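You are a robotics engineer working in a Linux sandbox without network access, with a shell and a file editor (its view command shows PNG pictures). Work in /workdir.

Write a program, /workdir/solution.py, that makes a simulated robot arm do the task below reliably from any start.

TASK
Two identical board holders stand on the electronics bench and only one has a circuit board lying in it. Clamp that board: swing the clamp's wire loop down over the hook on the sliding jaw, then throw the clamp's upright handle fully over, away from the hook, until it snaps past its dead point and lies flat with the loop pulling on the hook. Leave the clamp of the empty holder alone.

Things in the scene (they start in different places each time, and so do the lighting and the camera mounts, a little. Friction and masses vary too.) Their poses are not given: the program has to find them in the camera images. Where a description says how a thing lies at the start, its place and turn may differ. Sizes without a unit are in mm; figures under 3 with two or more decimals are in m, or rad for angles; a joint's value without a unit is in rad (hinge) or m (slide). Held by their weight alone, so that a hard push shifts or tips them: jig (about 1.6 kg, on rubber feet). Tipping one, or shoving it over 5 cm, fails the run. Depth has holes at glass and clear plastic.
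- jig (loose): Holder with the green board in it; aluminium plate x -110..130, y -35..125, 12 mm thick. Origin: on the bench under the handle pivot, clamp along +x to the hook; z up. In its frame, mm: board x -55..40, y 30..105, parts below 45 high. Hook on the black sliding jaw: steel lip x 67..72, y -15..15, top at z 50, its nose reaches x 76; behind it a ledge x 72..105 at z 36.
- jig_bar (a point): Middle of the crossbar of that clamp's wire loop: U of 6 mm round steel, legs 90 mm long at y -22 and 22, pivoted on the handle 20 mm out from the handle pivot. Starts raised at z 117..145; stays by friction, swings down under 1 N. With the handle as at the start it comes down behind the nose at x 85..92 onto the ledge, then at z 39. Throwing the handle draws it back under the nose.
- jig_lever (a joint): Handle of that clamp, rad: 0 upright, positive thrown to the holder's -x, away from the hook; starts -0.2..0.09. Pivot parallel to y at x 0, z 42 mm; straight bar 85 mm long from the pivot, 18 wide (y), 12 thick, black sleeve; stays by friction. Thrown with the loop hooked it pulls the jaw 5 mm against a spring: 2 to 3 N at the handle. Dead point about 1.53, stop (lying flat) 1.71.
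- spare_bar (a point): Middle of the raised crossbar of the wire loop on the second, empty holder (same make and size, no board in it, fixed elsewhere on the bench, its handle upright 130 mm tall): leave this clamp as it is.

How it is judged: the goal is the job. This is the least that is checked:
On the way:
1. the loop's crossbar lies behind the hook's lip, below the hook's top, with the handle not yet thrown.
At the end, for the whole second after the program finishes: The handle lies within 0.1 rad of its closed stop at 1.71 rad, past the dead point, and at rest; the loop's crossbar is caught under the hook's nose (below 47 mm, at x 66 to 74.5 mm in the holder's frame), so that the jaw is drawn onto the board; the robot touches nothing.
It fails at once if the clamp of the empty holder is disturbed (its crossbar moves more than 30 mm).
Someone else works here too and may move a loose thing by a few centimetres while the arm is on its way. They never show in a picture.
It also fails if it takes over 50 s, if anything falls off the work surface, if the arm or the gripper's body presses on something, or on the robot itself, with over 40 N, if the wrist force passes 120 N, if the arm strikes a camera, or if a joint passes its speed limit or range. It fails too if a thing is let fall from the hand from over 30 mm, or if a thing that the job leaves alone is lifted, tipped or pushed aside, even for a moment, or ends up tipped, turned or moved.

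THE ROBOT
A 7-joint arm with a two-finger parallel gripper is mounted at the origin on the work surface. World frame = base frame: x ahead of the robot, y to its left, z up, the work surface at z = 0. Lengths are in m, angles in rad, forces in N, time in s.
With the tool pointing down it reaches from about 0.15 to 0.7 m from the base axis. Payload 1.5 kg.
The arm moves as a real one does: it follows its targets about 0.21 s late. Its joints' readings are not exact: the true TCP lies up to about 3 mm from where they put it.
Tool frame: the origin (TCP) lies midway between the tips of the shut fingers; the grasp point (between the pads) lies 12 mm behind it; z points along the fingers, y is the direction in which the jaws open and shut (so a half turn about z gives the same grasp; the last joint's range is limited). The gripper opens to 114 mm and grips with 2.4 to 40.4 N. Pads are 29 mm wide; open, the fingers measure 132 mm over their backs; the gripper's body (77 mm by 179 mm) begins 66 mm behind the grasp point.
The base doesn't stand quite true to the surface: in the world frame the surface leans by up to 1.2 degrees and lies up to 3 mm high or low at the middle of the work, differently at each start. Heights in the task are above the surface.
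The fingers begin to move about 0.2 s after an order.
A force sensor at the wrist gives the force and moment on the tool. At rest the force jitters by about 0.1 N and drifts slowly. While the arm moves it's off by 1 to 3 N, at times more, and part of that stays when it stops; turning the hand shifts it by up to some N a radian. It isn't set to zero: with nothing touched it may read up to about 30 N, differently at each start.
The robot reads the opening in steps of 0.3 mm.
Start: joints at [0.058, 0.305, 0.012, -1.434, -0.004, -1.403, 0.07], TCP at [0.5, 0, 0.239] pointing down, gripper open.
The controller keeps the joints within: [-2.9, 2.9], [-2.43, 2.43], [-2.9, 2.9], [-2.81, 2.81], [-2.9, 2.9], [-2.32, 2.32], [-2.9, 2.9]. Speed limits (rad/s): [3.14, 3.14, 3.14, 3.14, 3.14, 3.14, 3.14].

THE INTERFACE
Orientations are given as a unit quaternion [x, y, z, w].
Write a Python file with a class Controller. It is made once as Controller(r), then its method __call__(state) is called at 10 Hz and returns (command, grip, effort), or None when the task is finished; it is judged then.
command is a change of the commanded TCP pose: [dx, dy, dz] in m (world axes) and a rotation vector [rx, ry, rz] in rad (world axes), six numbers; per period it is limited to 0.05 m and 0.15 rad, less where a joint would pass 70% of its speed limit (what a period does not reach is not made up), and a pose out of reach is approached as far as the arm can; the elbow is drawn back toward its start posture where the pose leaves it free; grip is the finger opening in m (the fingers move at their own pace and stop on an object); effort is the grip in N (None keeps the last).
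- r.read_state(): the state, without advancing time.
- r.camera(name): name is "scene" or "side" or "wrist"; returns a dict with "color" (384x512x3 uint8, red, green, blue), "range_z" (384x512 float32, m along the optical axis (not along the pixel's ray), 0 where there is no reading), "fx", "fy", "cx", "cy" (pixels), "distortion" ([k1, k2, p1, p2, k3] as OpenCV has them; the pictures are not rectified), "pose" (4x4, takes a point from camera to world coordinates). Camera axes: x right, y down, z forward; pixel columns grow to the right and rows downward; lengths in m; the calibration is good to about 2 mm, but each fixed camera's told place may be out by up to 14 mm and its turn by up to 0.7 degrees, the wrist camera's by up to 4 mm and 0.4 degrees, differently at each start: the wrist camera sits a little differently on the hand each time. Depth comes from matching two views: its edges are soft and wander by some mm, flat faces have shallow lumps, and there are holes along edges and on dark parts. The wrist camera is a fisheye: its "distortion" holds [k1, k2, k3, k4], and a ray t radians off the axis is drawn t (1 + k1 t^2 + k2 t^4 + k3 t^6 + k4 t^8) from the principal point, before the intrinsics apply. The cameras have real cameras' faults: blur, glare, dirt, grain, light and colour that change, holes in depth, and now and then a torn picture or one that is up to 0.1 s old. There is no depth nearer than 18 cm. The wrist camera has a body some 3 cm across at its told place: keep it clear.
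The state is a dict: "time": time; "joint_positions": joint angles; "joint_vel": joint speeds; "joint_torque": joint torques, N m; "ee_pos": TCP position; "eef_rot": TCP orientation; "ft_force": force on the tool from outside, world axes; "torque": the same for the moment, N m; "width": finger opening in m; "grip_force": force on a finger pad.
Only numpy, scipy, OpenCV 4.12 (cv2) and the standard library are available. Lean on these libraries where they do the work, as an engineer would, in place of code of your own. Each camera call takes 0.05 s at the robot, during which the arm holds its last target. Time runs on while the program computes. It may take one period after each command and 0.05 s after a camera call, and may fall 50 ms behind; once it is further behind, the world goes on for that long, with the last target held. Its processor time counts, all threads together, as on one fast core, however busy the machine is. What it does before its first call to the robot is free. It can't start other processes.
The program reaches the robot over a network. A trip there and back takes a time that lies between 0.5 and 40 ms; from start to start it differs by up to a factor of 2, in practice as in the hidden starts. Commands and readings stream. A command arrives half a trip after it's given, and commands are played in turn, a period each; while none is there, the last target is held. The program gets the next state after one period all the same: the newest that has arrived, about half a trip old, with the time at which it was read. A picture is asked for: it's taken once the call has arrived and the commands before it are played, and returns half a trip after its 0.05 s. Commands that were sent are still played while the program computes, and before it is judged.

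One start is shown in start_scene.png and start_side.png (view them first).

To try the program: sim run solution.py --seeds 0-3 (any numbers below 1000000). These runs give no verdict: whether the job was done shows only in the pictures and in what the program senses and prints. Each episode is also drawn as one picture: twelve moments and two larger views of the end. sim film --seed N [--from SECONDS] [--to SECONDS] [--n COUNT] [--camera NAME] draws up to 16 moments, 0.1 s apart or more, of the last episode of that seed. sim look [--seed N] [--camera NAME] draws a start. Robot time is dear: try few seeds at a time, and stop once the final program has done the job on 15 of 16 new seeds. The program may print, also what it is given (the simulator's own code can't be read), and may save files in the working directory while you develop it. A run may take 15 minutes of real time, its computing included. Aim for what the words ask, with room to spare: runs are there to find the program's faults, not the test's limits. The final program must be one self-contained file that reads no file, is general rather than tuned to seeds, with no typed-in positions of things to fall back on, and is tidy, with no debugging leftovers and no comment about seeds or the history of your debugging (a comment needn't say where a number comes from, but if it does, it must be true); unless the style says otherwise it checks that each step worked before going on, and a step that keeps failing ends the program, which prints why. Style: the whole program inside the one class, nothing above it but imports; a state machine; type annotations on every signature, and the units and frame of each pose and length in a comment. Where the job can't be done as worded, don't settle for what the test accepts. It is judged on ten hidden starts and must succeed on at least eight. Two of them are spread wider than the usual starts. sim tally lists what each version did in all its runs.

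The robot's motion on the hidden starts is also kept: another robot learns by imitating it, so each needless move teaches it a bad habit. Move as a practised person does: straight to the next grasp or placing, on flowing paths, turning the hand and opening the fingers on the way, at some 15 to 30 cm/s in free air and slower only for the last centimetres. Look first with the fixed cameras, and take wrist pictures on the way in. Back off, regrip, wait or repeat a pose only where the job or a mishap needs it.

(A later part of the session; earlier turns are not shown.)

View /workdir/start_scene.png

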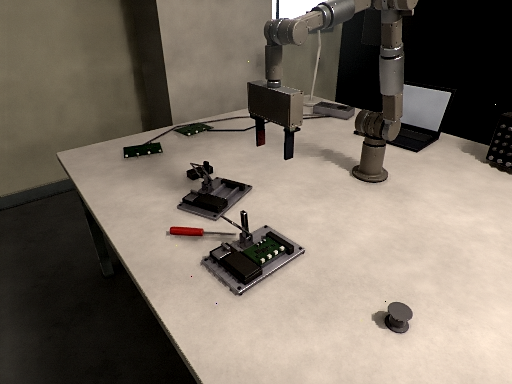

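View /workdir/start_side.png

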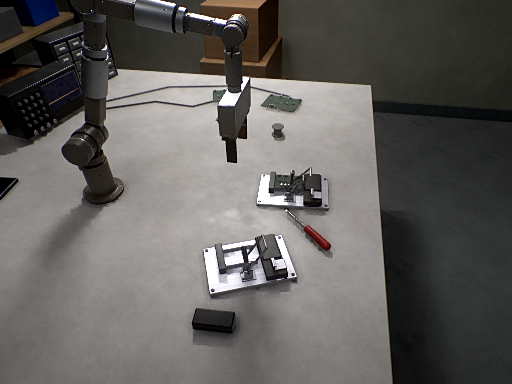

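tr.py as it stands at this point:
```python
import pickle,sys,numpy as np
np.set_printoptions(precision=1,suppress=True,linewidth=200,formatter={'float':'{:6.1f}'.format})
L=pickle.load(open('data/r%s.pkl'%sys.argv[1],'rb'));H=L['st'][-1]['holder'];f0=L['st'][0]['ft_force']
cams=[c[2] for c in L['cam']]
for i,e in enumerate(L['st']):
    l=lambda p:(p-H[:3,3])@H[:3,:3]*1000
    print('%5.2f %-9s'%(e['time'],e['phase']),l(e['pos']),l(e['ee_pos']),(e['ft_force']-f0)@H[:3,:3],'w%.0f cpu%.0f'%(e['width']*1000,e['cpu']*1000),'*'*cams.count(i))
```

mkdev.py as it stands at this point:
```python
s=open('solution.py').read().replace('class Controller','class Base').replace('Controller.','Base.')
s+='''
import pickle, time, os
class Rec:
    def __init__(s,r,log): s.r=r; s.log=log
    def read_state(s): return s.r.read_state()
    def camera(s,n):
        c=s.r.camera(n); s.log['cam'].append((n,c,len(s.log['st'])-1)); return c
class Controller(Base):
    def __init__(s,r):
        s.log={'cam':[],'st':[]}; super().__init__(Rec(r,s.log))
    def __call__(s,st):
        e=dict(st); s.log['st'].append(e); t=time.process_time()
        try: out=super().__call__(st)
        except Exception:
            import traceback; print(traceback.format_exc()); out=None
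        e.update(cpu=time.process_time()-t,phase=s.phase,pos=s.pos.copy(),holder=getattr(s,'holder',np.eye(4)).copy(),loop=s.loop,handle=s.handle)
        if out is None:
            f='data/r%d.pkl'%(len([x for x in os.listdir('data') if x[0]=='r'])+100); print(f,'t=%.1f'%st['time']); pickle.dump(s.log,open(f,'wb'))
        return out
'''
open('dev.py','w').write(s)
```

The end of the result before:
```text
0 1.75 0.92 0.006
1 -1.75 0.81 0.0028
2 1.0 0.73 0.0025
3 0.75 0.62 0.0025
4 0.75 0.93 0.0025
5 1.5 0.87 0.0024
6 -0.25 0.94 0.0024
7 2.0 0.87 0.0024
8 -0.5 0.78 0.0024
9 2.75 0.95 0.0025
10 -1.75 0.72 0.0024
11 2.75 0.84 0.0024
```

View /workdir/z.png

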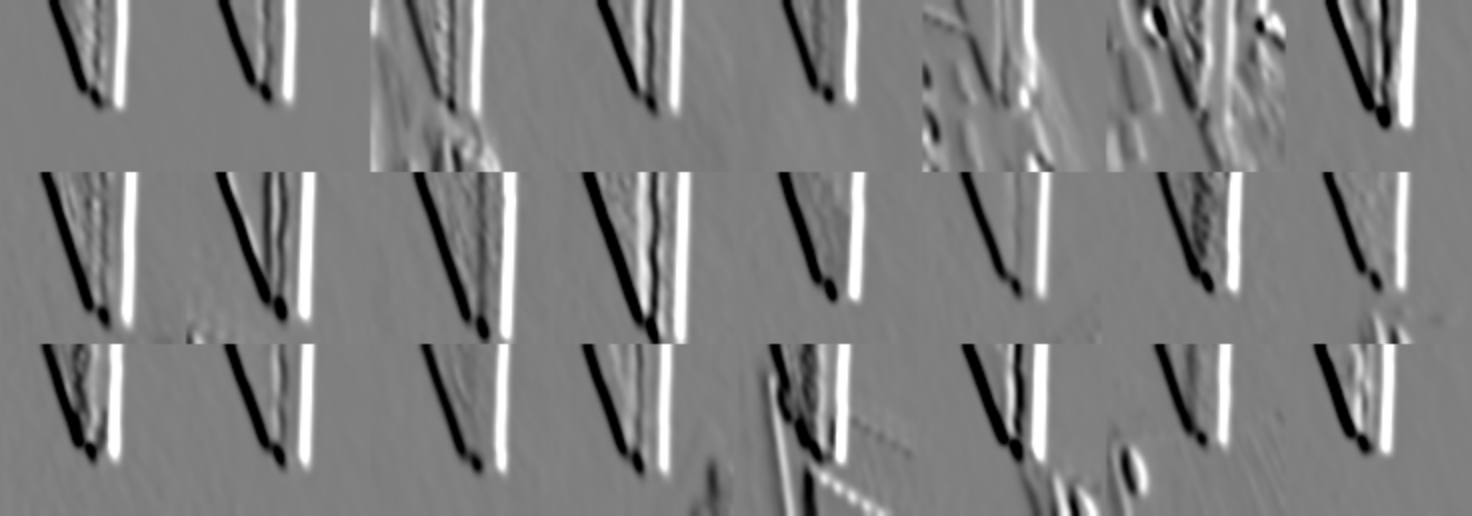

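```bash
cd /workdir; cat > solution.py <<'E'
from typing import Any, Optional

import cv2
import numpy as np
from scipy import ndimage
from scipy.interpolate import BPoly
from scipy.optimize import least_squares
from scipy.spatial.transform import Rotation


class Controller:
    """Closes the latch clamp of the holder that has the board in it.

    Nothing is grasped. The half-open fingers push the loop down by its two legs, which keeps
    them clear of the hook's nose; the shut fingers then push the handle over to its stop.

    States: survey -> approach -> swing -> reach -> throw -> inspect -> done. A step that goes
    wrong backs off to inspect, which goes on from whatever it sees.

    Units: m, rad, s, N. Poses are 4x4 matrices from the named frame to the world. Frames:
      world:  the robot's base.
      bench:  the world levelled onto the work surface, as one picture shows it.
      holder: origin on the bench under the handle's pivot, x to the hook, z up.
      tool:   origin at the TCP, z along the fingers, y along the jaws' travel.
    A "place" is (x, y, yaw) of a holder in the bench frame.
    """

    # The holder's rigid parts as boxes on the bench: x from, x to, y from, y to, top (m, holder).
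    SOLIDS = np.array([
        [-0.110, 0.130, -0.035, 0.125, 0.012],  # plate
        [0.045, 0.105, -0.025, 0.115, 0.030],  # sliding jaw
        [0.048, 0.102, 0.025, 0.113, 0.036],  # its raised part
        [0.072, 0.105, -0.015, 0.015, 0.036],  # ledge
        [0.067, 0.076, -0.015, 0.015, 0.050],  # hook
        [-0.077, -0.055, 0.022, 0.114, 0.036],  # fixed jaw
        [-0.010, 0.010, -0.014, 0.014, 0.050],  # pivot post
        [-0.055, 0.040, 0.030, 0.105, 0.031],  # board
    ])
    BOARD_MIN = 0.021  # m, holder z: between the bare plate and the board's top

    # The clamp. Handle angle: 0 upright, positive thrown. Loop angle: its rise above holder +x.
    PIVOT = np.array([0.0, 0.042])  # m, holder (x, z)
    CRANK = 0.020  # m, from the handle's pivot to the loop's
    HANDLE_HALF = 0.006  # m, half the handle's thickness
    HANDLE_TOP = 0.128  # m, holder z of the upright handle's end
    HANDLE_STOP = 1.71  # rad
    HANDLE_FLAT = 1.64  # rad, least reading that counts as closed
    HANDLE_FREE = 0.35  # rad, beyond this the loop no longer comes down behind the nose
    LOOP_LENGTH = 0.090  # m
    LEG_Y = 0.022  # m, holder |y| of the loop's legs
    WIRE_RADIUS = 0.003  # m
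    LOOP_HIGHEST = 1.18  # rad
    LOOP_DOWN = -0.258  # rad, crossbar on the ledge
    BAR_LOW = 0.044  # m, holder z: a crossbar below this is down behind the hook

    # The hand.
    START = np.array([0.5, 0.0, 0.239])  # m, world: the commanded TCP at the start
    DOWN = Rotation.from_quat([1.0, 0.0, 0.0, 0.0])  # tool to world or holder, pointing down
    FINGER_HALF = 0.0135  # m, half a fingertip's width along tool x
    STRADDLE = 0.040  # m, opening that puts a fingertip on each leg
    EFFORT = 10.0  # N

    # Motion.
    PERIOD = 0.1  # s
    FREE_SPEED = 0.25  # m/s
    PUSH_SPEED = 0.11  # m/s
    CREEP_SPEED = 0.016  # m/s, onto a stop
    SPEED_UP, SLOW_DOWN = 0.8, 0.45  # m/s^2
    TURN_ARM = 0.2  # m of path that a turn of one rad counts for
    CREEP_FROM, CREEP_TO = 0.003, 0.009  # m, above and below the expected stop
    TOUCH, BLOCKED = 3.5, 12.0  # N
    VIEWPOINT = np.array([-0.065, 0.0, 0.185])  # m, holder: TCP from where the whole clamp shows
    MAX_RETRIES = 3
    MAX_LOOKS = 8  # pictures at one spot

    # Perception.
    MIN_DEPTH = 0.192  # m, along the optical axis: just beyond the fingertips
    WORK_CENTRE = np.array([0.5, 0.0])  # m, world (x, y): middle of the area searched
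    CELL = 0.006  # m, height map
    MAP_ORIGIN = np.array([0.0, -0.69])  # m, bench (x, y)
    MAP_SHAPE = (170, 230)
    FIELD_CELL = 0.002  # m, distance field
    FIELD_ORIGIN = np.array([-0.135, -0.060, -0.010])  # m, holder
    FIELD_SHAPE = (146, 106, 40)
    YAWS = np.radians(np.arange(-180, 180, 7.5))  # rad, bench
    AGREE = 0.004  # m, between two sightings that confirm each other

    def __init__(self, r: Any) -> None:
        self.robot = r
        self.field = self._distance_field()
        self.templates = [self._template(yaw) for yaw in self.YAWS]
        self.rays: dict[str, np.ndarray] = {}
        self.steps = {"survey": self._survey, "approach": self._approach, "swing": self._swing,
                      "reach": self._reach, "throw": self._throw, "inspect": self._inspect}
        self.phase = "survey"
        self.state: dict[str, Any] = {}
        self.forces: list[np.ndarray] = []  # N, world: one reading per period of this phase
        self.looks = 0
        self.retries = 0
        self.trouble = ""

        self.holder = np.eye(4)  # pose of the holder with the board
        self.handle = 0.0  # rad, as last seen
        self.loop: Optional[float] = None  # rad, None while unknown
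        self.camera_slip = 0.0  # m, tool y: how far off the wrist camera shows things

        self.pos, self.rot = self.START, self.DOWN  # commanded TCP pose (m, world)
        self.speed = 0.0  # m/s, along the path
        self.grip = self.STRADDLE  # m
        self.stop_z = 0.0  # m, holder: TCP height at which the present push should end
        self.clock = 0.0  # s, along the path
        self.times = np.zeros(1)  # s, at each row of the path
        self.path = np.zeros((1, 7))  # position (m, world), turn (rad, world), speed (m/s)
        self.path_rot = self.DOWN  # tool to world at the path's start

    def __call__(self, state: dict[str, Any]) -> Optional[tuple[np.ndarray, float, float]]:
        self.state = state
        self.forces.append(np.array(state["ft_force"]))
        phase = self.steps[self.phase]()
        if phase != self.phase:
            self.phase, self.forces, self.looks = phase, self.forces[-1:], 0
        if phase in ("done", "failed"):
            return None
        return self._advance(), self.grip, self.EFFORT

    # ---- States: each returns the name of the next one ----

    def _survey(self) -> str:
        """Finds both holders and picks the one with the board."""
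        shots = {name: self.robot.camera(name) for name in ("scene", "side", "wrist")}
        self.camera_slip = self._measure_slip(shots["wrist"], self.robot.read_state())
        views = [self._cloud(name, shot) for name, shot in shots.items()]
        place = self._find_loaded_holder([points for points, _ in views])
        if place is None:
            self.looks += 1
            if self.looks >= self.MAX_LOOKS:
                return self._fail("no holder with a board in it was found")
            return "survey"
        self.holder = self._planar(place)
        self._track(*views[-1])
        return self._start_approach()

    def _approach(self) -> str:
        """Flies to a spot over the loop's back, following the holder in case it is moved."""
        if np.linalg.norm(self._push()) > self.BLOCKED:
            return self._retry("the hand met something on its way to the loop")
        if self._arrived():
            if self._look() < self.AGREE and self.loop is not None:
                return self._start_swing()
            self.looks += 1
            if self.looks >= self.MAX_LOOKS:
                return self._retry("no steady sighting of the holder and its loop")
            return self._start_approach()
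        if len(self.forces) % 4 == 0:
            self._look()
            return self._start_approach()
        return "approach"

    def _swing(self) -> str:
        """Pushes the loop down until the ledge is felt."""
        if self._on_stop():
            self.speed, self.loop = 0.0, None
            return self._start_reach()
        if self._push_failed():
            return self._retry("the loop was not felt to land on the ledge")
        return "swing"

    def _reach(self) -> str:
        """Rises to the handle, shutting the fingers, and checks that the loop is down."""
        if self._local(self.pos)[2] > self.stop_z + 0.01:
            self.grip = 0.0
        if not self._arrived():
            return "reach"
        if self._look() < self.AGREE and self.loop is not None:
            if self._loop_is_down():
                return self._start_throw()
            return self._retry("the loop is not down behind the hook")
        self.looks += 1
        if self.looks >= self.MAX_LOOKS:
            return self._retry("no steady sighting of the lowered loop")
        self._plan(self._handle_entry()[None], self.PUSH_SPEED, 0.03)
        return "reach"

    def _throw(self) -> str:
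        """Pushes the handle over until its stop is felt."""
        if self._on_stop():
            self.speed, self.loop = 0.0, None
            self._plan(self._local(self.pos)[None] + [0, 0, 0.08], self.FREE_SPEED, 0.0)
            return "inspect"
        if self._push_failed():
            return self._retry("the handle was not felt to reach its stop")
        return "throw"

    def _inspect(self) -> str:
        """Lifts clear, reads the clamp and decides what is left to do."""
        if not self._arrived():
            return "inspect"
        if np.linalg.norm(self.state["ee_pos"] - self.pos) > 0.01 and not self._overdue():
            return "inspect"
        if not np.isfinite(self._look(need_handle=True)) or self.loop is None:
            self.looks += 1
            if self.looks >= self.MAX_LOOKS:
                return self._fail("the clamp cannot be made out in the wrist pictures")
            return "inspect"
        if self._loop_is_down() and self.handle > self.HANDLE_FLAT:
            print(f"Clamped: handle at {self.handle:.2f} rad, crossbar under the hook's nose.")
            return "done"
        self.retries += 1
        if self.retries > self.MAX_RETRIES:
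            return self._fail(self.trouble or "the handle does not stay on its stop")
        if self._loop_is_down():
            return self._start_reach()
        if self.handle > self.HANDLE_FREE:
            return self._fail("the handle is thrown but the loop is off the hook")
        return self._start_approach()

    def _retry(self, trouble: str) -> str:
        """Backs straight up and over to the viewpoint."""
        print(f"Backing off: {trouble}.")
        self.trouble, self.speed, self.loop = trouble, 0.0, None
        here = self._local(self.pos)
        above = np.r_[here[:2], max(here[2], self.VIEWPOINT[2])]
        self._plan(self._curve(here, above, above, above, self.VIEWPOINT), self.FREE_SPEED, 0.0)
        return "inspect"

    def _fail(self, reason: str) -> str:
        print(f"Giving up: {reason}.")
        return "failed"

    # ---- The moves; all points are TCP positions (m, holder) ----

    def _start_approach(self) -> str:
        loop = self.LOOP_HIGHEST if self.loop is None else self.loop
        top = max(self._bar_height(loop) + self.WIRE_RADIUS, self.HANDLE_TOP)
        gate = np.array([self._swing_points(loop + 0.2)[0, 0] - 0.005, 0.0, top + 0.015])
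        here = self._local(self.pos)
        rise = min(0.05, 0.5 * float(np.linalg.norm(gate - here)))
        self.grip = self.STRADDLE
        self._plan(self._curve(here, gate + [0, 0, rise], gate), self.FREE_SPEED, 0.06)
        return "approach"

    def _start_swing(self) -> str:
        arc = self._swing_points(np.linspace(self.loop + 0.05, self.LOOP_DOWN, 60))
        corner = self._swing_points(self.loop + 0.2)[0]
        self._plan_push(np.vstack([self._curve(self._local(self.pos), corner, arc[0]), arc]))
        return "swing"

    def _start_reach(self) -> str:
        here, entry = self._local(self.pos), self._handle_entry()
        rise = np.array([max(here[0], entry[0] + 0.02), 0.0, here[2] + 0.03])
        run_up = self._throw_points(self.handle - 0.55)[0]
        self._plan(self._curve(here, rise, run_up, entry), self.FREE_SPEED, self.PUSH_SPEED)
        return "reach"

    def _start_throw(self) -> str:
        self._plan_push(self._throw_points(np.linspace(self.handle - 0.25, self.HANDLE_STOP, 80)))
        return "throw"

    def _handle_entry(self) -> np.ndarray:
        return self._throw_points(self.handle - 0.35)[0]

    def _swing_points(self, angle: Any) -> np.ndarray:
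        """Where the fingertips rest on the legs at these loop angles (rad).

        A raised leg meets the tip's front edge, a leg below level its rear edge.
        """
        angle = np.atleast_1d(angle)
        radius = np.interp(angle, [0.0, 0.7], [0.082, 0.073])  # m, along the leg
        front = radius * np.cos(angle) - self.WIRE_RADIUS * np.sin(angle)
        touching = np.where(angle > 0, front, front - 2 * self.FINGER_HALF)
        height = touching * np.tan(angle) + self.WIRE_RADIUS / np.cos(angle)
        x, z = self._loop_pivot()
        return np.column_stack([x + front - self.FINGER_HALF, np.zeros_like(angle), z + height])

    def _throw_points(self, angle: Any) -> np.ndarray:
        """Where the fingertips rest on the handle at these handle angles (rad).

        The handle meets the tip's rear edge, and its front edge once it is below level.
        """
        angle = np.atleast_1d(angle)
        radius = np.interp(angle, [0.5, 1.5], [0.070, 0.080])  # m, along the handle
        x = -radius * np.sin(angle) + self.HANDLE_HALF * np.cos(angle)
        z = radius * np.cos(angle) + self.HANDLE_HALF * np.sin(angle)
        z += 2 * self.FINGER_HALF * np.tan(np.maximum(angle - np.pi / 2, 0))
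        return np.column_stack([x + self.FINGER_HALF, np.zeros_like(angle), self.PIVOT[1] + z])

    def _loop_pivot(self) -> np.ndarray:
        """(x, z) of the loop's pivot (m, holder)."""
        return self.PIVOT + self.CRANK * np.array([-np.sin(self.handle), np.cos(self.handle)])

    def _bar_height(self, loop: float) -> float:
        """z of the crossbar (m, holder) at this loop angle (rad)."""
        return float(self._loop_pivot()[1] + self.LOOP_LENGTH * np.sin(loop))

    def _loop_is_down(self) -> bool:
        return self._bar_height(self.loop) < self.BAR_LOW

    # ---- Path following and touch ----

    def _curve(self, *controls: np.ndarray) -> np.ndarray:
        """Points on the Bezier curve with these control points (m, any one frame)."""
        return BPoly(np.array(controls)[:, None, :], [0, 1])(np.linspace(0, 1, 40))

    def _plan_push(self, points: np.ndarray) -> None:
        """Follows points (m, holder) that end on a stop, and creeps on down in search of it."""
        self.stop_z = points[-1, 2]
        self._plan(np.vstack([points, points[-1] - [0, 0, self.CREEP_TO]]), self.PUSH_SPEED,
                   self.CREEP_SPEED, self.CREEP_FROM + self.CREEP_TO)

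    def _plan(self, points: np.ndarray, cruise: float, final: float, creep: float = 0.0) -> None:
        """Times a path through points (m, holder), turning the hand square to the holder.

        It takes over the present speed, keeps below cruise (m/s) and covers the last creep (m)
        at the final speed (m/s).
        """
        points = np.vstack([self.pos, points @ self.holder[:3, :3].T + self.holder[:3, 3]])
        along = np.r_[0, np.cumsum(np.linalg.norm(np.diff(points, axis=0), axis=1) + 1e-9)]
        turn = (Rotation.from_matrix(self.holder[:3, :3]) * self.DOWN * self.rot.inv()).as_rotvec()
        share = np.linspace(0, 1, 300)
        s = share * max(along[-1], self.TURN_ARM * np.linalg.norm(turn))
        rising = np.sqrt(self.speed ** 2 + 2 * self.SPEED_UP * s)
        falling = np.sqrt(final ** 2 + 2 * self.SLOW_DOWN * np.maximum(s[-1] - creep - s, 0))
        speed = np.minimum(np.minimum(rising, falling), cruise)
        positions = [np.interp(share * along[-1], along, axis) for axis in points.T]
        self.path = np.column_stack([*positions, share[:, None] * turn, speed])
        self.times = np.r_[0, np.cumsum(2 * np.diff(s) / (speed[1:] + speed[:-1]))]
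        self.path_rot, self.clock = self.rot, 0.0

    def _advance(self) -> np.ndarray:
        """One period along the path, as a command (m and rad, world)."""
        self.clock += self.PERIOD
        row = np.array([np.interp(self.clock, self.times, column) for column in self.path.T])
        pos, rot = row[:3], Rotation.from_rotvec(row[3:6]) * self.path_rot
        command = np.r_[pos - self.pos, (rot * self.rot.inv()).as_rotvec()]
        self.pos, self.rot, self.speed = pos, rot, float(row[6])
        return command

    def _arrived(self) -> bool:
        return self.clock > self.times[-1] - self.PERIOD / 2

    def _overdue(self) -> bool:
        """The path ended so long ago that the lagging arm must have caught up."""
        return self.clock > self.times[-1] + 0.5

    def _push(self) -> np.ndarray:
        """Force on the tool (N, world) over what is usual in this phase."""
        return self.forces[-1] - np.median(self.forces, axis=0)

    def _on_stop(self) -> bool:
        """A stop is felt; the higher above the expected place, the more force that takes."""
        gap = self._local(self.state["ee_pos"])[2] - self.stop_z  # m
        needed = np.interp(gap, [0.003, 0.010], [self.TOUCH, self.BLOCKED], right=np.inf)
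        return bool(self._push()[2] > needed)

    def _push_failed(self) -> bool:
        return bool(np.linalg.norm(self._push()) > self.BLOCKED) or self._overdue()

    # ---- Frames ----

    def _into(self, pose: np.ndarray, points: np.ndarray) -> np.ndarray:
        """Points (m) from a pose's parent frame into its own."""
        return (points - pose[:3, 3]) @ pose[:3, :3]

    def _local(self, point: np.ndarray) -> np.ndarray:
        """A point (m) from the world into the holder frame."""
        return self._into(self.holder, np.asarray(point))

    def _planar(self, place: np.ndarray) -> np.ndarray:
        """The 4x4 matrix, holder to bench, of a place (m, m, rad)."""
        c, s = np.cos(place[2]), np.sin(place[2])
        return np.array([[c, -s, 0, place[0]], [s, c, 0, place[1]], [0, 0, 1, 0], [0, 0, 0, 1]])

    # ---- The holder's model ----

    def _distance_field(self) -> np.ndarray:
        """Signed distance (m) to the bench and the rigid parts, on a grid in the holder frame."""
        x, y, z = self.FIELD_ORIGIN[:, None, None, None] + self.FIELD_CELL * np.indices(self.FIELD_SHAPE)
        field = z
        for x0, x1, y0, y1, top in self.SOLIDS:
            out = np.stack([np.maximum(x0 - x, x - x1), np.maximum(y0 - y, y - y1), z - top])
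            box = np.linalg.norm(np.maximum(out, 0), axis=0) + np.minimum(out.max(axis=0), 0)
            field = np.minimum(field, box)
        return field

    def _distance(self, local: np.ndarray) -> np.ndarray:
        """Signed distance (m) of points (m, holder) from the model."""
        cells = (local - self.FIELD_ORIGIN) / self.FIELD_CELL
        return ndimage.map_coordinates(self.field, cells.T, order=1, mode="nearest")

    def _around(self, x: np.ndarray, y: np.ndarray) -> np.ndarray:
        """Which of these spots (m, holder) lie on the plate or within 20 mm of it."""
        x0, x1, y0, y1, _ = self.SOLIDS[0]
        return (x > x0 - 0.02) & (x < x1 + 0.02) & (y > y0 - 0.02) & (y < y1 + 0.02)

    def _template(self, yaw: float) -> np.ndarray:
        """Filter that gives about 1 on the height map of a holder at this yaw (rad, bench)."""
        u, v = self.CELL * (np.indices((65, 65)) - 32)
        x, y = u * np.cos(yaw) + v * np.sin(yaw), v * np.cos(yaw) - u * np.sin(yaw)
        covers = np.array([(x > x0) & (x < x1) & (y > y0) & (y < y1) for x0, x1, y0, y1, _ in self.SOLIDS])
        height = (covers * self.SOLIDS[:, 4, None, None]).max(axis=0)
        used = self._around(x, y) & ~covers[-1]  # with or without a board
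        template = np.where(used, height - height[used].mean(), 0)
        return (template / (template ** 2).sum()).astype(np.float32)

    # ---- Pictures ----

    def _intrinsics(self, shot: dict[str, Any]) -> tuple[np.ndarray, np.ndarray]:
        matrix = np.array([[shot["fx"], 0, shot["cx"]], [0, shot["fy"], shot["cy"]], [0, 0, 1]])
        return matrix, np.array(shot["distortion"], float)

    def _measure_slip(self, shot: dict[str, Any], state: dict[str, Any]) -> float:
        """Sideways error of the wrist camera's mount (m, tool y), 0 if it cannot be read.

        The two fingers are mirror images, so the shift between their outlines is twice the error.
        """
        step, search = 0.0005, 24  # m per pixel of the strips, pixels
        y, z = np.meshgrid(state["width"] / 2 + step * np.arange(-44, 48), step * np.arange(-70, 16))
        outlines = []
        for side in (1, -1):
            face = np.column_stack([np.full(y.size, self.FINGER_HALF), side * y.ravel(), z.ravel()])
            world = Rotation.from_quat(state["eef_rot"]).apply(face) + state["ee_pos"]
            pixels, _ = cv2.fisheye.projectPoints(self._into(shot["pose"], world)[None], np.zeros(3),
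                                                  np.zeros(3), *self._intrinsics(shot))
            strip = cv2.remap(shot["color"][..., 1], pixels.reshape(*y.shape, 2).astype(np.float32),
                              None, cv2.INTER_LINEAR)
            strip = cv2.GaussianBlur(np.log(strip.astype(np.float32) + 10), (0, 0), 1.5)
            outlines.append(cv2.Sobel(strip, cv2.CV_32F, 1, 0))
        match = cv2.matchTemplate(outlines[0], outlines[1][:, search:-search], cv2.TM_CCOEFF_NORMED)[0]
        return float(match.argmax() - search) * step / 2 if match.max() > 0.55 else 0.0

    def _cloud(self, name: str, shot: dict[str, Any]) -> tuple[np.ndarray, np.ndarray]:
        """The work area's points (m, bench) in a picture, and the bench's pose."""
        depth = shot["range_z"][::2, ::2]
        if name not in self.rays:
            pixels = 2.0 * np.indices(depth.shape)[::-1].reshape(2, -1).T
            undistort = cv2.fisheye.undistortPoints if name == "wrist" else cv2.undistortPoints
            xy = undistort(np.ascontiguousarray(pixels[:, None]), *self._intrinsics(shot))[:, 0]
            self.rays[name] = np.column_stack([xy, np.ones(len(xy))])
        depth = depth.ravel()
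        points = (self.rays[name] * depth[:, None])[depth > self.MIN_DEPTH]
        if name == "wrist":
            points[:, 0] -= self.camera_slip  # the camera's x is the tool's y
        points = points @ shot["pose"][:3, :3].T + shot["pose"][:3, 3]
        off_centre = np.linalg.norm(points[:, :2] - self.WORK_CENTRE, axis=1)
        off_base = np.linalg.norm(points[:, :2], axis=1)
        keep = (off_centre < 0.6) & (off_base > 0.13) & (points[:, 2] > -0.06) & (points[:, 2] < 0.19)
        bench = self._fit_bench(points[keep & (off_centre < 0.4) & (points[:, 2] < 0.06)][::4])
        return self._into(bench, points[keep]), bench

    def _fit_bench(self, points: np.ndarray) -> np.ndarray:
        """Pose of the plane that most of these points (m, world) lie in."""
        bench = np.eye(4)
        if len(points) < 100:
            return bench
        design = np.column_stack([points[:, :2], np.ones(len(points))])
        plane = np.array([0, 0, np.median(points[:, 2])])
        for band in (0.015, 0.008, 0.005, 0.004, 0.003):  # m
            near = abs(design @ plane - points[:, 2]) < band
            plane = np.linalg.lstsq(design[near], points[near, 2], rcond=None)[0]
        bench[:3, :3] = Rotation.from_rotvec([plane[1], -plane[0], 0]).as_matrix()
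        bench[2, 3] = plane[2]
        return bench

    # ---- Finding the holder ----

    def _scores(self, points: np.ndarray, yaws: np.ndarray) -> np.ndarray:
        """How well a holder fits the points (m, bench), for each index into YAWS and map cell."""
        cells = np.rint((points[:, :2] - self.MAP_ORIGIN) / self.CELL).astype(int)
        keep = ((cells >= 0) & (cells < self.MAP_SHAPE)).all(axis=1)
        index = np.ravel_multi_index(cells[keep].T, self.MAP_SHAPE)
        sums = [np.bincount(index, weights, np.prod(self.MAP_SHAPE)).reshape(self.MAP_SHAPE)
                for weights in (np.minimum(points[keep, 2], 0.06), None)]
        sums = np.dstack(sums).astype(np.float32)
        sums = cv2.GaussianBlur(sums, (0, 0), 0.7) + 1e-3 * cv2.GaussianBlur(sums, (0, 0), 4)  # fills holes
        height = sums[..., 0] / (sums[..., 1] + 1e-6)
        return np.array([cv2.filter2D(height, -1, self.templates[k], borderType=cv2.BORDER_CONSTANT)
                         for k in yaws])

    def _best_place(self, scores: np.ndarray, yaws: np.ndarray, centre: np.ndarray, reach: float) -> np.ndarray:
        """The best-scoring place within reach (m) of centre (m, bench)."""
        cell = np.rint((centre - self.MAP_ORIGIN) / self.CELL).astype(int)
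        span = int(reach / self.CELL)
        low, high = np.maximum(cell - span, 0), cell + span + 1
        window = scores[:, low[0]:high[0], low[1]:high[1]]
        k, i, j = np.unravel_index(window.argmax(), window.shape)
        return np.r_[self.MAP_ORIGIN + self.CELL * (low + [i, j]), self.YAWS[yaws[k]]]

    def _board_height(self, local: np.ndarray) -> float:
        """z (m, holder) of what lies between the board's rails; nan if that is hidden."""
        middle = (abs(local[:, 0] + 0.008) < 0.033) & (abs(local[:, 1] - 0.068) < 0.016)
        heights = local[middle & (local[:, 2] < 0.05), 2]
        return float(np.percentile(heights, 20)) if len(heights) >= 5 else np.nan

    def _find_loaded_holder(self, clouds: list[np.ndarray]) -> Optional[np.ndarray]:
        """Rough place of the holder with the board, from several cameras' points (m, bench)."""
        scores = [self._scores(points, np.arange(len(self.YAWS))) for points in clouds]
        slack = np.ones((5, 5), np.uint8)  # cells: the cameras disagree by a centimetre or so
        joint = np.mean([[cv2.dilate(layer, slack) for layer in score] for score in scores], axis=0)
        apart = int(0.13 / self.CELL)
        best, best_height = None, self.BOARD_MIN
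        for _ in range(2):
            k, i, j = np.unravel_index(joint.argmax(), joint.shape)
            centre = self.MAP_ORIGIN + self.CELL * np.array([i, j])
            yaws = np.arange(k - 1, k + 2) % len(self.YAWS)
            heights = []
            for points, score in zip(clouds, scores):
                pose = self._planar(self._best_place(score[yaws], yaws, centre, 0.025))
                heights.append(self._board_height(self._into(pose, points)))
            height = np.median([h for h in heights if np.isfinite(h)] or [0.0])
            if joint[k, i, j] > 0.45 and height > best_height:
                best, best_height = np.r_[centre, self.YAWS[k]], height
            joint[:, max(i - apart, 0):i + apart + 1, max(j - apart, 0):j + apart + 1] = 0
        return best

    def _look(self, need_handle: bool = False) -> float:
        return self._track(*self._cloud("wrist", self.robot.camera("wrist")), need_handle)

    def _track(self, points: np.ndarray, bench: np.ndarray, need_handle: bool = False) -> float:
        """Updates the holder's pose and the clamp's angles from wrist points (m, bench).

        Returns how far (m) the clamp is from where it was thought to be; inf for a useless picture.
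        """
        guess = np.linalg.inv(bench) @ self.holder
        k = abs(self.YAWS - np.arctan2(guess[1, 0], guess[0, 0])).argmin()
        yaws = np.arange(k - 4, k + 5) % len(self.YAWS)
        place = self._best_place(self._scores(points, yaws), yaws, guess[:2, 3], 0.08)
        points = points[self._around(*self._into(self._planar(place), points)[:, :2].T)]
        body = points[points[:, 2] < 0.055]
        if (body[:, 2] > 0.02).sum() < 100:
            return np.inf
        body = body[::1 + len(body) // 3000]
        fit = least_squares(lambda p: self._distance(self._into(self._planar(p), body)), place,
                            loss="cauchy", f_scale=0.002, x_scale=[1, 1, 10], xtol=1e-5, ftol=1e-5,
                            max_nfev=20)
        local = self._into(self._planar(fit.x), points)
        if (abs(fit.fun) < 0.003).mean() < 0.7 or self._board_height(local) < self.BOARD_MIN:
            return np.inf

        holder = bench @ self._planar(fit.x)
        ends = np.array([[0.0, 0.0, 0.05, 1], [self.LOOP_LENGTH, 0.0, 0.05, 1]]).T  # m, holder
        shift = float(np.linalg.norm((holder - self.holder) @ ends, axis=0).max())
        self.holder = holder
        handle = self._handle_angle(local)
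        if handle is not None:
            self.handle = handle
        elif need_handle:
            return np.inf
        loop = self._loop_angle(local)
        if loop is not None:
            self.loop = loop
        return shift

    # ---- Reading the clamp ----

    def _commonest(self, angles: np.ndarray, band: float, least: int) -> Optional[float]:
        """Middle of the densest cluster of angles (rad), if it has at least so many."""
        if len(angles) < least:
            return None
        close = abs(angles[:, None] - angles) < band
        cluster = angles[close[close.sum(axis=1).argmax()]]
        return float(np.median(cluster)) if len(cluster) >= least else None

    def _handle_angle(self, local: np.ndarray) -> Optional[float]:
        """Handle angle (rad) from points (m, holder) on its outer half."""
        x, z = (local[:, ::2] - self.PIVOT).T
        radius = np.hypot(x, z)
        on = (abs(local[:, 1]) < 0.008) & (radius > 0.04) & (radius < 0.09) & (x < 0.035)
        on &= self._distance(local) > 0.008
        off_axis = np.where(radius[on] < 0.081, self.HANDLE_HALF, 0)  # m: a face, or the end
        return self._commonest(np.arctan2(-x[on], z[on]) + off_axis / radius[on], 0.06, 10)

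    def _loop_angle(self, local: np.ndarray) -> Optional[float]:
        """Loop angle (rad) from points (m, holder) on its legs and crossbar."""
        x, z = (local[:, ::2] - self._loop_pivot()).T
        radius, side = np.hypot(x, z), abs(local[:, 1])
        legs = (abs(side - self.LEG_Y) < 0.004) & (radius > 0.035)
        bar = (side < self.LEG_Y) & (radius > self.LOOP_LENGTH - 0.005)
        on = (legs | bar) & (radius < self.LOOP_LENGTH + 0.005) & (x > 0)
        on &= self._distance(local) > 0.004
        off_axis = 0.002  # m: the wire is seen from above
        return self._commonest(np.arctan2(z[on], x[on]) - off_axis / radius[on], 0.04, 15)
E
python3 - <<'E'
s=open('mkdev.py').read()
s=s.replace("    def __call__(s,st):","""    def _track(s,p,b,n=False):
        r=super()._track(p,b,n)
        print('%.1f %s'%(s.state['time'],s.phase),s.holder[:3,3].round(4),'yaw %.3f shift %.1f h %.2f'%(np.arctan2(s.holder[1,0],s.holder[0,0]),r*1000,s.handle),'loop',s.loop and '%.2f z%.1f'%(s.loop,1000*s._bar_height(s.loop)),'slip %.1f'%(s.camera_slip*1000))
        return r
    def __call__(s,st):""")
open('mkdev.py','w').write(s)
E
python3 mkdev.py; sim run dev.py --seeds 5-5;sim run dev.py --seeds 2-3; python3 tr.py 101
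```

```text
seed 5: ran (9.06 s, 0.33 s of it while the program computed)
  peaks (forces smoothed over 0.04 s; joint_speed as a share of its limit): {'wrist_N': 10.92, 'joint_speed': 0.16}
  printed:
    0.0 survey [ 0.5789 -0.3336 -0.0088] yaw -0.112 shift 13.1 h 0.00 loop None slip 1.8
    0.8 approach [ 0.5792 -0.334  -0.0088] yaw -0.117 shift 0.9 h 0.00 loop 1.06 z140.7 slip 1.8
    1.3 approach [ 0.5788 -0.3338 -0.0087] yaw -0.120 shift 0.5 h 0.10 loop 1.05 z140.1 slip 1.8
    1.7 approach [ 0.5788 -0.3335 -0.0086] yaw -0.116 shift 0.8 h 0.10 loop 1.06 z140.2 slip 1.8
    2.2 approach [ 0.5779 -0.3331 -0.0087] yaw -0.119 shift 1.0 h 0.09 loop 1.07 z141.0 slip 1.8
    2.6 approach [ 0.5778 -0.3344 -0.0087] yaw -0.122 shift 1.6 h 0.10 loop 1.08 z141.1 slip 1.8
    4.9 reach [ 0.5763 -0.3345 -0.0084] yaw -0.122 shift 1.5 h 0.10 loop -0.24 z40.1 slip 1.8
    7.7 inspect [ 0.574 -0.334 -0.008] yaw -0.138 shift 2.7 h 1.70 loop 0.02 z40.8 slip 1.8
    Clamped: handle at 1.70 rad, crossbar under the hook's nose.
    data/r101.pkl t=7.7
seed 5 drawn, picture: /workdir/pics/film_14_5.png
1 run
seed 2: ran (8.12 s, 0.34 s of it while the program computed)
  peaks (forces smoothed over 0.04 s; joint_speed as a share of its limit): {'wrist_N': 10.36, 'joint_speed': 0.18}; upsets: ['jig was moved 19 mm at 1.2 s']
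  printed:
    0.0 survey [0.4394 0.0457 0.0016] yaw -0.240 shift 5.9 h -0.03 loop 0.95 z135.2 slip 1.0
    0.8 approach [0.4392 0.0458 0.0016] yaw -0.244 shift 0.3 h -0.03 loop 0.95 z135.0 slip 1.0
    1.3 approach [0.457  0.0368 0.0017] yaw -0.242 shift 20.0 h -0.01 loop 0.96 z135.6 slip 1.0
    1.5 approach [0.4569 0.037  0.0016] yaw -0.237 shift 0.6 h -0.01 loop 0.96 z135.6 slip 1.0
    3.9 reach [0.4563 0.0361 0.0012] yaw -0.237 shift 1.2 h -0.01 loop -0.25 z39.8 slip 1.0
    6.8 inspect [0.4533 0.0387 0.0017] yaw -0.255 shift 4.0 h 1.71 loop 0.01 z40.4 slip 1.0
    Clamped: handle at 1.71 rad, crossbar under the hook's nose.
    data/r102.pkl t=6.8
seed 3: ran (8.71 s, 0.34 s of it while the program computed)
  peaks (forces smoothed over 0.04 s; joint_speed as a share of its limit): {'wrist_N': 14.28, 'joint_speed': 0.19}; upsets: ['jig was moved 25 mm at 1.0 s']
  printed:
    0.0 survey [ 0.4157 -0.1592 -0.0011] yaw 0.065 shift 10.5 h -0.18 loop 0.75 z123.2 slip 0.8
    0.8 approach [ 0.4153 -0.1592 -0.001 ] yaw 0.060 shift 0.7 h -0.18 loop 0.75 z122.8 slip 0.8
    1.3 approach [ 0.4017 -0.138  -0.0007] yaw 0.052 shift 25.3 h -0.18 loop 0.75 z122.7 slip 0.8
    1.7 approach [ 0.4014 -0.139  -0.0007] yaw 0.055 shift 1.0 h -0.19 loop 0.76 z123.8 slip 0.8
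    4.2 reach [ 0.4023 -0.1404 -0.0013] yaw 0.060 shift 1.8 h -0.19 loop -0.25 z39.6 slip 0.8
    7.3 inspect [ 0.3989 -0.1394 -0.001 ] yaw 0.039 shift 3.6 h 1.71 loop 0.02 z40.7 slip 0.8
    Clamped: handle at 1.71 rad, crossbar under the hook's nose.
    data/r103.pkl t=7.3
seed 2 drawn, picture: /workdir/pics/film_16_2.png
seed 3 drawn, picture: /workdir/pics/film_16_3.png
2 run
 0.00 approach  [-118.1  320.8  241.3] [-120.0  328.3  240.8] [   0.0    0.0    0.0] w114 cpu402 ***
 0.61 approach  [-114.1  309.6  240.3] [-120.1  328.5  240.9] [  -0.0    0.4    0.0] w114 cpu0 
 0.71 approach  [-107.3  290.9  238.5] [-119.6  327.8  241.2] [   0.0    0.7   -0.1] w114 cpu1 
 0.81 approach  [ -98.3  267.8  236.0] [-117.8  321.9  242.5] [  -0.2    1.8   -0.3] w108 cpu46 *
 0.97 approach  [ -89.3  244.6  233.3] [-111.5  300.9  241.1] [  -0.9    0.6    0.5] w91 cpu0 
 1.07 approach  [ -80.3  221.5  230.4] [-106.6  288.0  239.0] [  -1.7    1.2    0.5] w80 cpu1 
 1.17 approach  [ -71.2  198.4  227.2] [ -98.8  268.7  236.5] [  -0.4    0.7    1.1] w68 cpu0 
 1.27 approach  [ -62.4  175.1  224.7] [ -90.0  247.3  233.9] [  -1.0    1.0   -0.1] w57 cpu41 *
 1.43 approach  [ -53.5  151.9  221.8] [ -75.7  212.4  229.6] [   1.4   -0.7    0.1] w42 cpu0 
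 1.52 approach  [ -44.7  128.8  218.3] [ -71.5  194.3  227.7] [  -0.4    0.2   -0.3] w40 cpu0 
 1.62 approach  [ -35.9  105.8  214.3] [ -62.4  177.8  225.2] [   0.5    3.0   -0.4] w40 cpu0 
 1.73 approach  [ -27.0   82.5  212.1] [ -53.8  153.5  222.6] [   0.4   -0.2    0.3] w40 cpu44 *
 1.89 approach  [ -18.3   59.4  208.1] [ -41.3  116.5  217.2] [  -0.2   -0.2   -0.2] w40 cpu0 
 1.99 approach  [  -9.7   37.0  201.3] [ -36.9  100.0  215.2] [  -0.2    0.3    0.9] w40 cpu0 
 2.09 approach  [  -2.7   18.6  191.3] [ -27.2   84.2  212.5] [   1.5    1.9    1.0] w40 cpu0 
 2.19 approach  [   0.3    7.2  178.6] [ -19.3   61.2  208.3] [   0.2    0.3    0.3] w40 cpu38 *
 2.36 approach  [   1.7    2.3  166.8] [  -8.1   27.9  196.8] [  -0.8    0.0    0.1] w40 cpu0 
 2.46 approach  [   1.9    1.4  158.5] [  -4.9   15.2  189.6] [  -0.1   -0.5    0.9] w40 cpu0 
 2.56 swing     [   3.9    1.0  149.3] [  -1.4    8.7  179.1] [   1.1   -0.4   -0.2] w40 cpu55 *
 2.73 swing     [   7.5    0.5  138.9] [   2.6    2.4  166.1] [   0.1    0.5    0.2] w40 cpu1 
 2.83 swing     [  14.0    0.3  130.1] [   3.9    1.8  159.0] [   0.3   -0.1    0.4] w40 cpu0 
 2.92 swing     [  23.8    0.4  125.2] [   6.1    2.7  150.0] [   1.0   -0.1    0.1] w40 cpu0 
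 3.02 swing     [  33.0    0.6  119.1] [   9.5    4.4  140.1] [   1.0    0.9    0.5] w40 cpu1 
 3.12 swing     [  41.1    0.7  111.8] [  12.6    3.5  130.4] [  -0.7   -0.3    0.0] w40 cpu0 
 3.23 swing     [  49.3    0.8  104.4] [  22.0    2.4  124.4] [   0.2    0.4    1.1] w40 cpu1 
 3.33 swing     [  56.5    1.0   96.1] [  31.0    0.9  118.4] [  -0.3    0.1    1.1] w40 cpu0 
 3.42 swing     [  62.4    1.1   86.8] [  39.3   -0.1  111.6] [  -0.6   -0.2   -0.1] w40 cpu0 
 3.52 swing     [  66.9    1.1   76.8] [  47.4   -0.6  104.3] [   0.3    0.4   -0.3] w40 cpu0 
 3.62 swing     [  70.0    1.2   66.3] [  55.5   -0.5   96.0] [  -0.3    0.2   -0.5] w40 cpu0 
 3.73 swing     [  70.1    1.2   57.6] [  60.9    0.3   86.9] [   0.7    0.9   -0.0] w40 cpu0 
 3.83 swing     [  69.3    1.2   53.4] [  66.0    0.5   77.0] [   0.9   -0.2   -0.6] w40 cpu0 
 3.92 swing     [  68.9    1.2   51.8] [  68.6    1.0   67.7] [  -0.2    0.2   -0.6] w40 cpu0 
 4.03 swing     [  68.5    1.2   50.3] [  71.1    0.4   61.9] [   1.1    0.2    0.3] w40 cpu0 
 4.12 swing     [  68.4    1.2   48.7] [  70.8    1.0   57.0] [   0.1    0.4   -0.2] w40 cpu0 
 4.22 swing     [  68.4    1.2   47.1] [  70.2    1.6   53.6] [   0.5    0.2    0.0] w40 cpu0 
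 4.33 swing     [  68.4    1.2   45.5] [  69.9    2.1   51.3] [   0.5    0.2    1.0] w40 cpu0 
 4.42 reach     [  68.3    1.2   49.5] [  69.9    1.6   50.3] [   0.8    0.4    3.6] w40 cpu1 
 4.53 reach     [  67.0    1.1   61.4] [  69.7    1.6   49.7] [   0.6    0.5    6.4] w40 cpu0 
 4.62 reach     [  61.6    1.0   80.3] [  69.7    1.6   49.7] [   0.9    0.8    6.6] w40 cpu0 
 4.72 reach     [  52.7    0.9   96.6] [  69.5    1.7   50.0] [   3.2   -0.4    2.9] w40 cpu0 
 4.83 reach     [  42.7    0.7  106.5] [  61.2    3.6   55.9] [  -0.7    1.2   -2.5] w40 cpu0 
 4.92 throw     [  32.2    0.2  110.0] [  60.9    0.9   73.0] [   2.4    0.1   -1.0] w34 cpu38 *
 5.09 throw     [  21.4    0.1  111.7] [  48.5    1.6   97.5] [   0.2    1.1    0.5] w16 cpu0 
 5.19 throw     [  10.4   -0.1  111.7] [  42.3    1.2  103.8] [   1.0    0.5    0.2] w5 cpu0 
 5.29 throw     [  -0.5   -0.3  110.0] [  32.7    0.9  107.6] [   0.2    0.3   -0.2] w1 cpu0 
 5.39 throw     [ -10.9   -0.5  106.6] [  23.2    0.5  109.8] [   0.6    0.9   -0.7] w0 cpu1 
 5.49 throw     [ -21.2   -0.6  102.8] [  13.6    0.2  110.2] [   1.8    0.4    0.0] w0 cpu1 
 5.59 throw     [ -31.0   -0.8   97.7] [   3.5    0.2  109.3] [   2.3    0.6   -0.0] w0 cpu0 
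 5.69 throw     [ -39.8   -0.9   91.1] [  -6.9    0.1  106.6] [   1.7   -0.2   -0.2] w0 cpu1 
 5.79 throw     [ -47.6   -1.0   83.4] [ -17.1    0.0  102.6] [   1.9    0.1    0.3] w0 cpu0 
 5.89 throw     [ -54.1   -1.1   74.5] [ -26.1   -0.1   97.7] [   2.2    0.1    0.3] w0 cpu0 
 5.99 throw     [ -59.3   -1.2   64.9] [ -33.6   -0.1   91.9] [   3.2   -0.2    0.9] w0 cpu0 
 6.09 throw     [ -63.1   -1.3   54.6] [ -40.9   -0.1   84.9] [   3.4    0.3    0.8] w0 cpu0 
 6.19 throw     [ -64.2   -1.3   46.7] [ -47.7   -0.1   76.5] [   2.9   -0.4    1.0] w0 cpu0 
 6.29 throw     [ -64.3   -1.3   43.1] [ -54.2   -0.3   67.0] [   1.3    0.4    0.4] w0 cpu0 
 6.39 throw     [ -64.3   -1.3   41.5] [ -59.6   -0.9   59.2] [   1.0    0.6    0.3] w0 cpu0 
 6.49 throw     [ -64.2   -1.3   40.0] [ -62.1   -1.5   53.0] [   1.1    0.1    0.1] w0 cpu0 
 6.59 throw     [ -64.2   -1.3   38.4] [ -63.5   -1.7   47.6] [   0.5    0.5    0.3] w0 cpu0 
 6.69 throw     [ -64.2   -1.3   36.8] [ -64.5   -1.7   43.5] [   0.1    0.6    0.2] w0 cpu0 
 6.79 inspect   [ -64.2   -1.3   40.8] [ -64.5   -1.8   42.9] [   0.1    0.8    7.8] w0 cpu0 
 6.89 inspect   [ -64.2   -1.3   52.8] [ -64.4   -1.9   42.8] [  -1.1    1.6   10.9] w0 cpu0 
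 6.99 inspect   [ -64.2   -1.3   72.1] [ -64.4   -1.9   42.8] [  -0.9    1.7   10.7] w0 cpu0 
 7.09 inspect   [ -64.2   -1.3   89.9] [ -64.5   -1.8   43.1] [   1.0    0.4    2.6] w0 cpu0 
 7.19 inspect   [ -64.2   -1.3  103.2] [ -71.2   -0.1   49.0] [  -2.2    1.2   -0.2] w0 cpu0 
 7.29 inspect   [ -64.2   -1.3  112.0] [ -67.1   -1.9   64.7] [   1.7   -0.6    0.2] w0 cpu0 
 7.39 inspect   [ -64.2   -1.3  116.3] [ -67.0   -1.9   80.4] [   1.2   -0.8    0.1] w0 cpu0 
 7.49 inspect   [ -64.2   -1.3  116.8] [ -66.6   -1.9   93.8] [   1.1    0.6    0.2] w0 cpu0 
 7.59 inspect   [ -64.2   -1.3  116.8] [ -65.5   -1.8  104.4] [   0.6   -0.1    0.2] w0 cpu0 
 7.69 done      [ -64.2   -1.3  116.8] [ -64.9   -1.6  110.7] [   0.1    0.1    0.1] w0 cpu37 *
```

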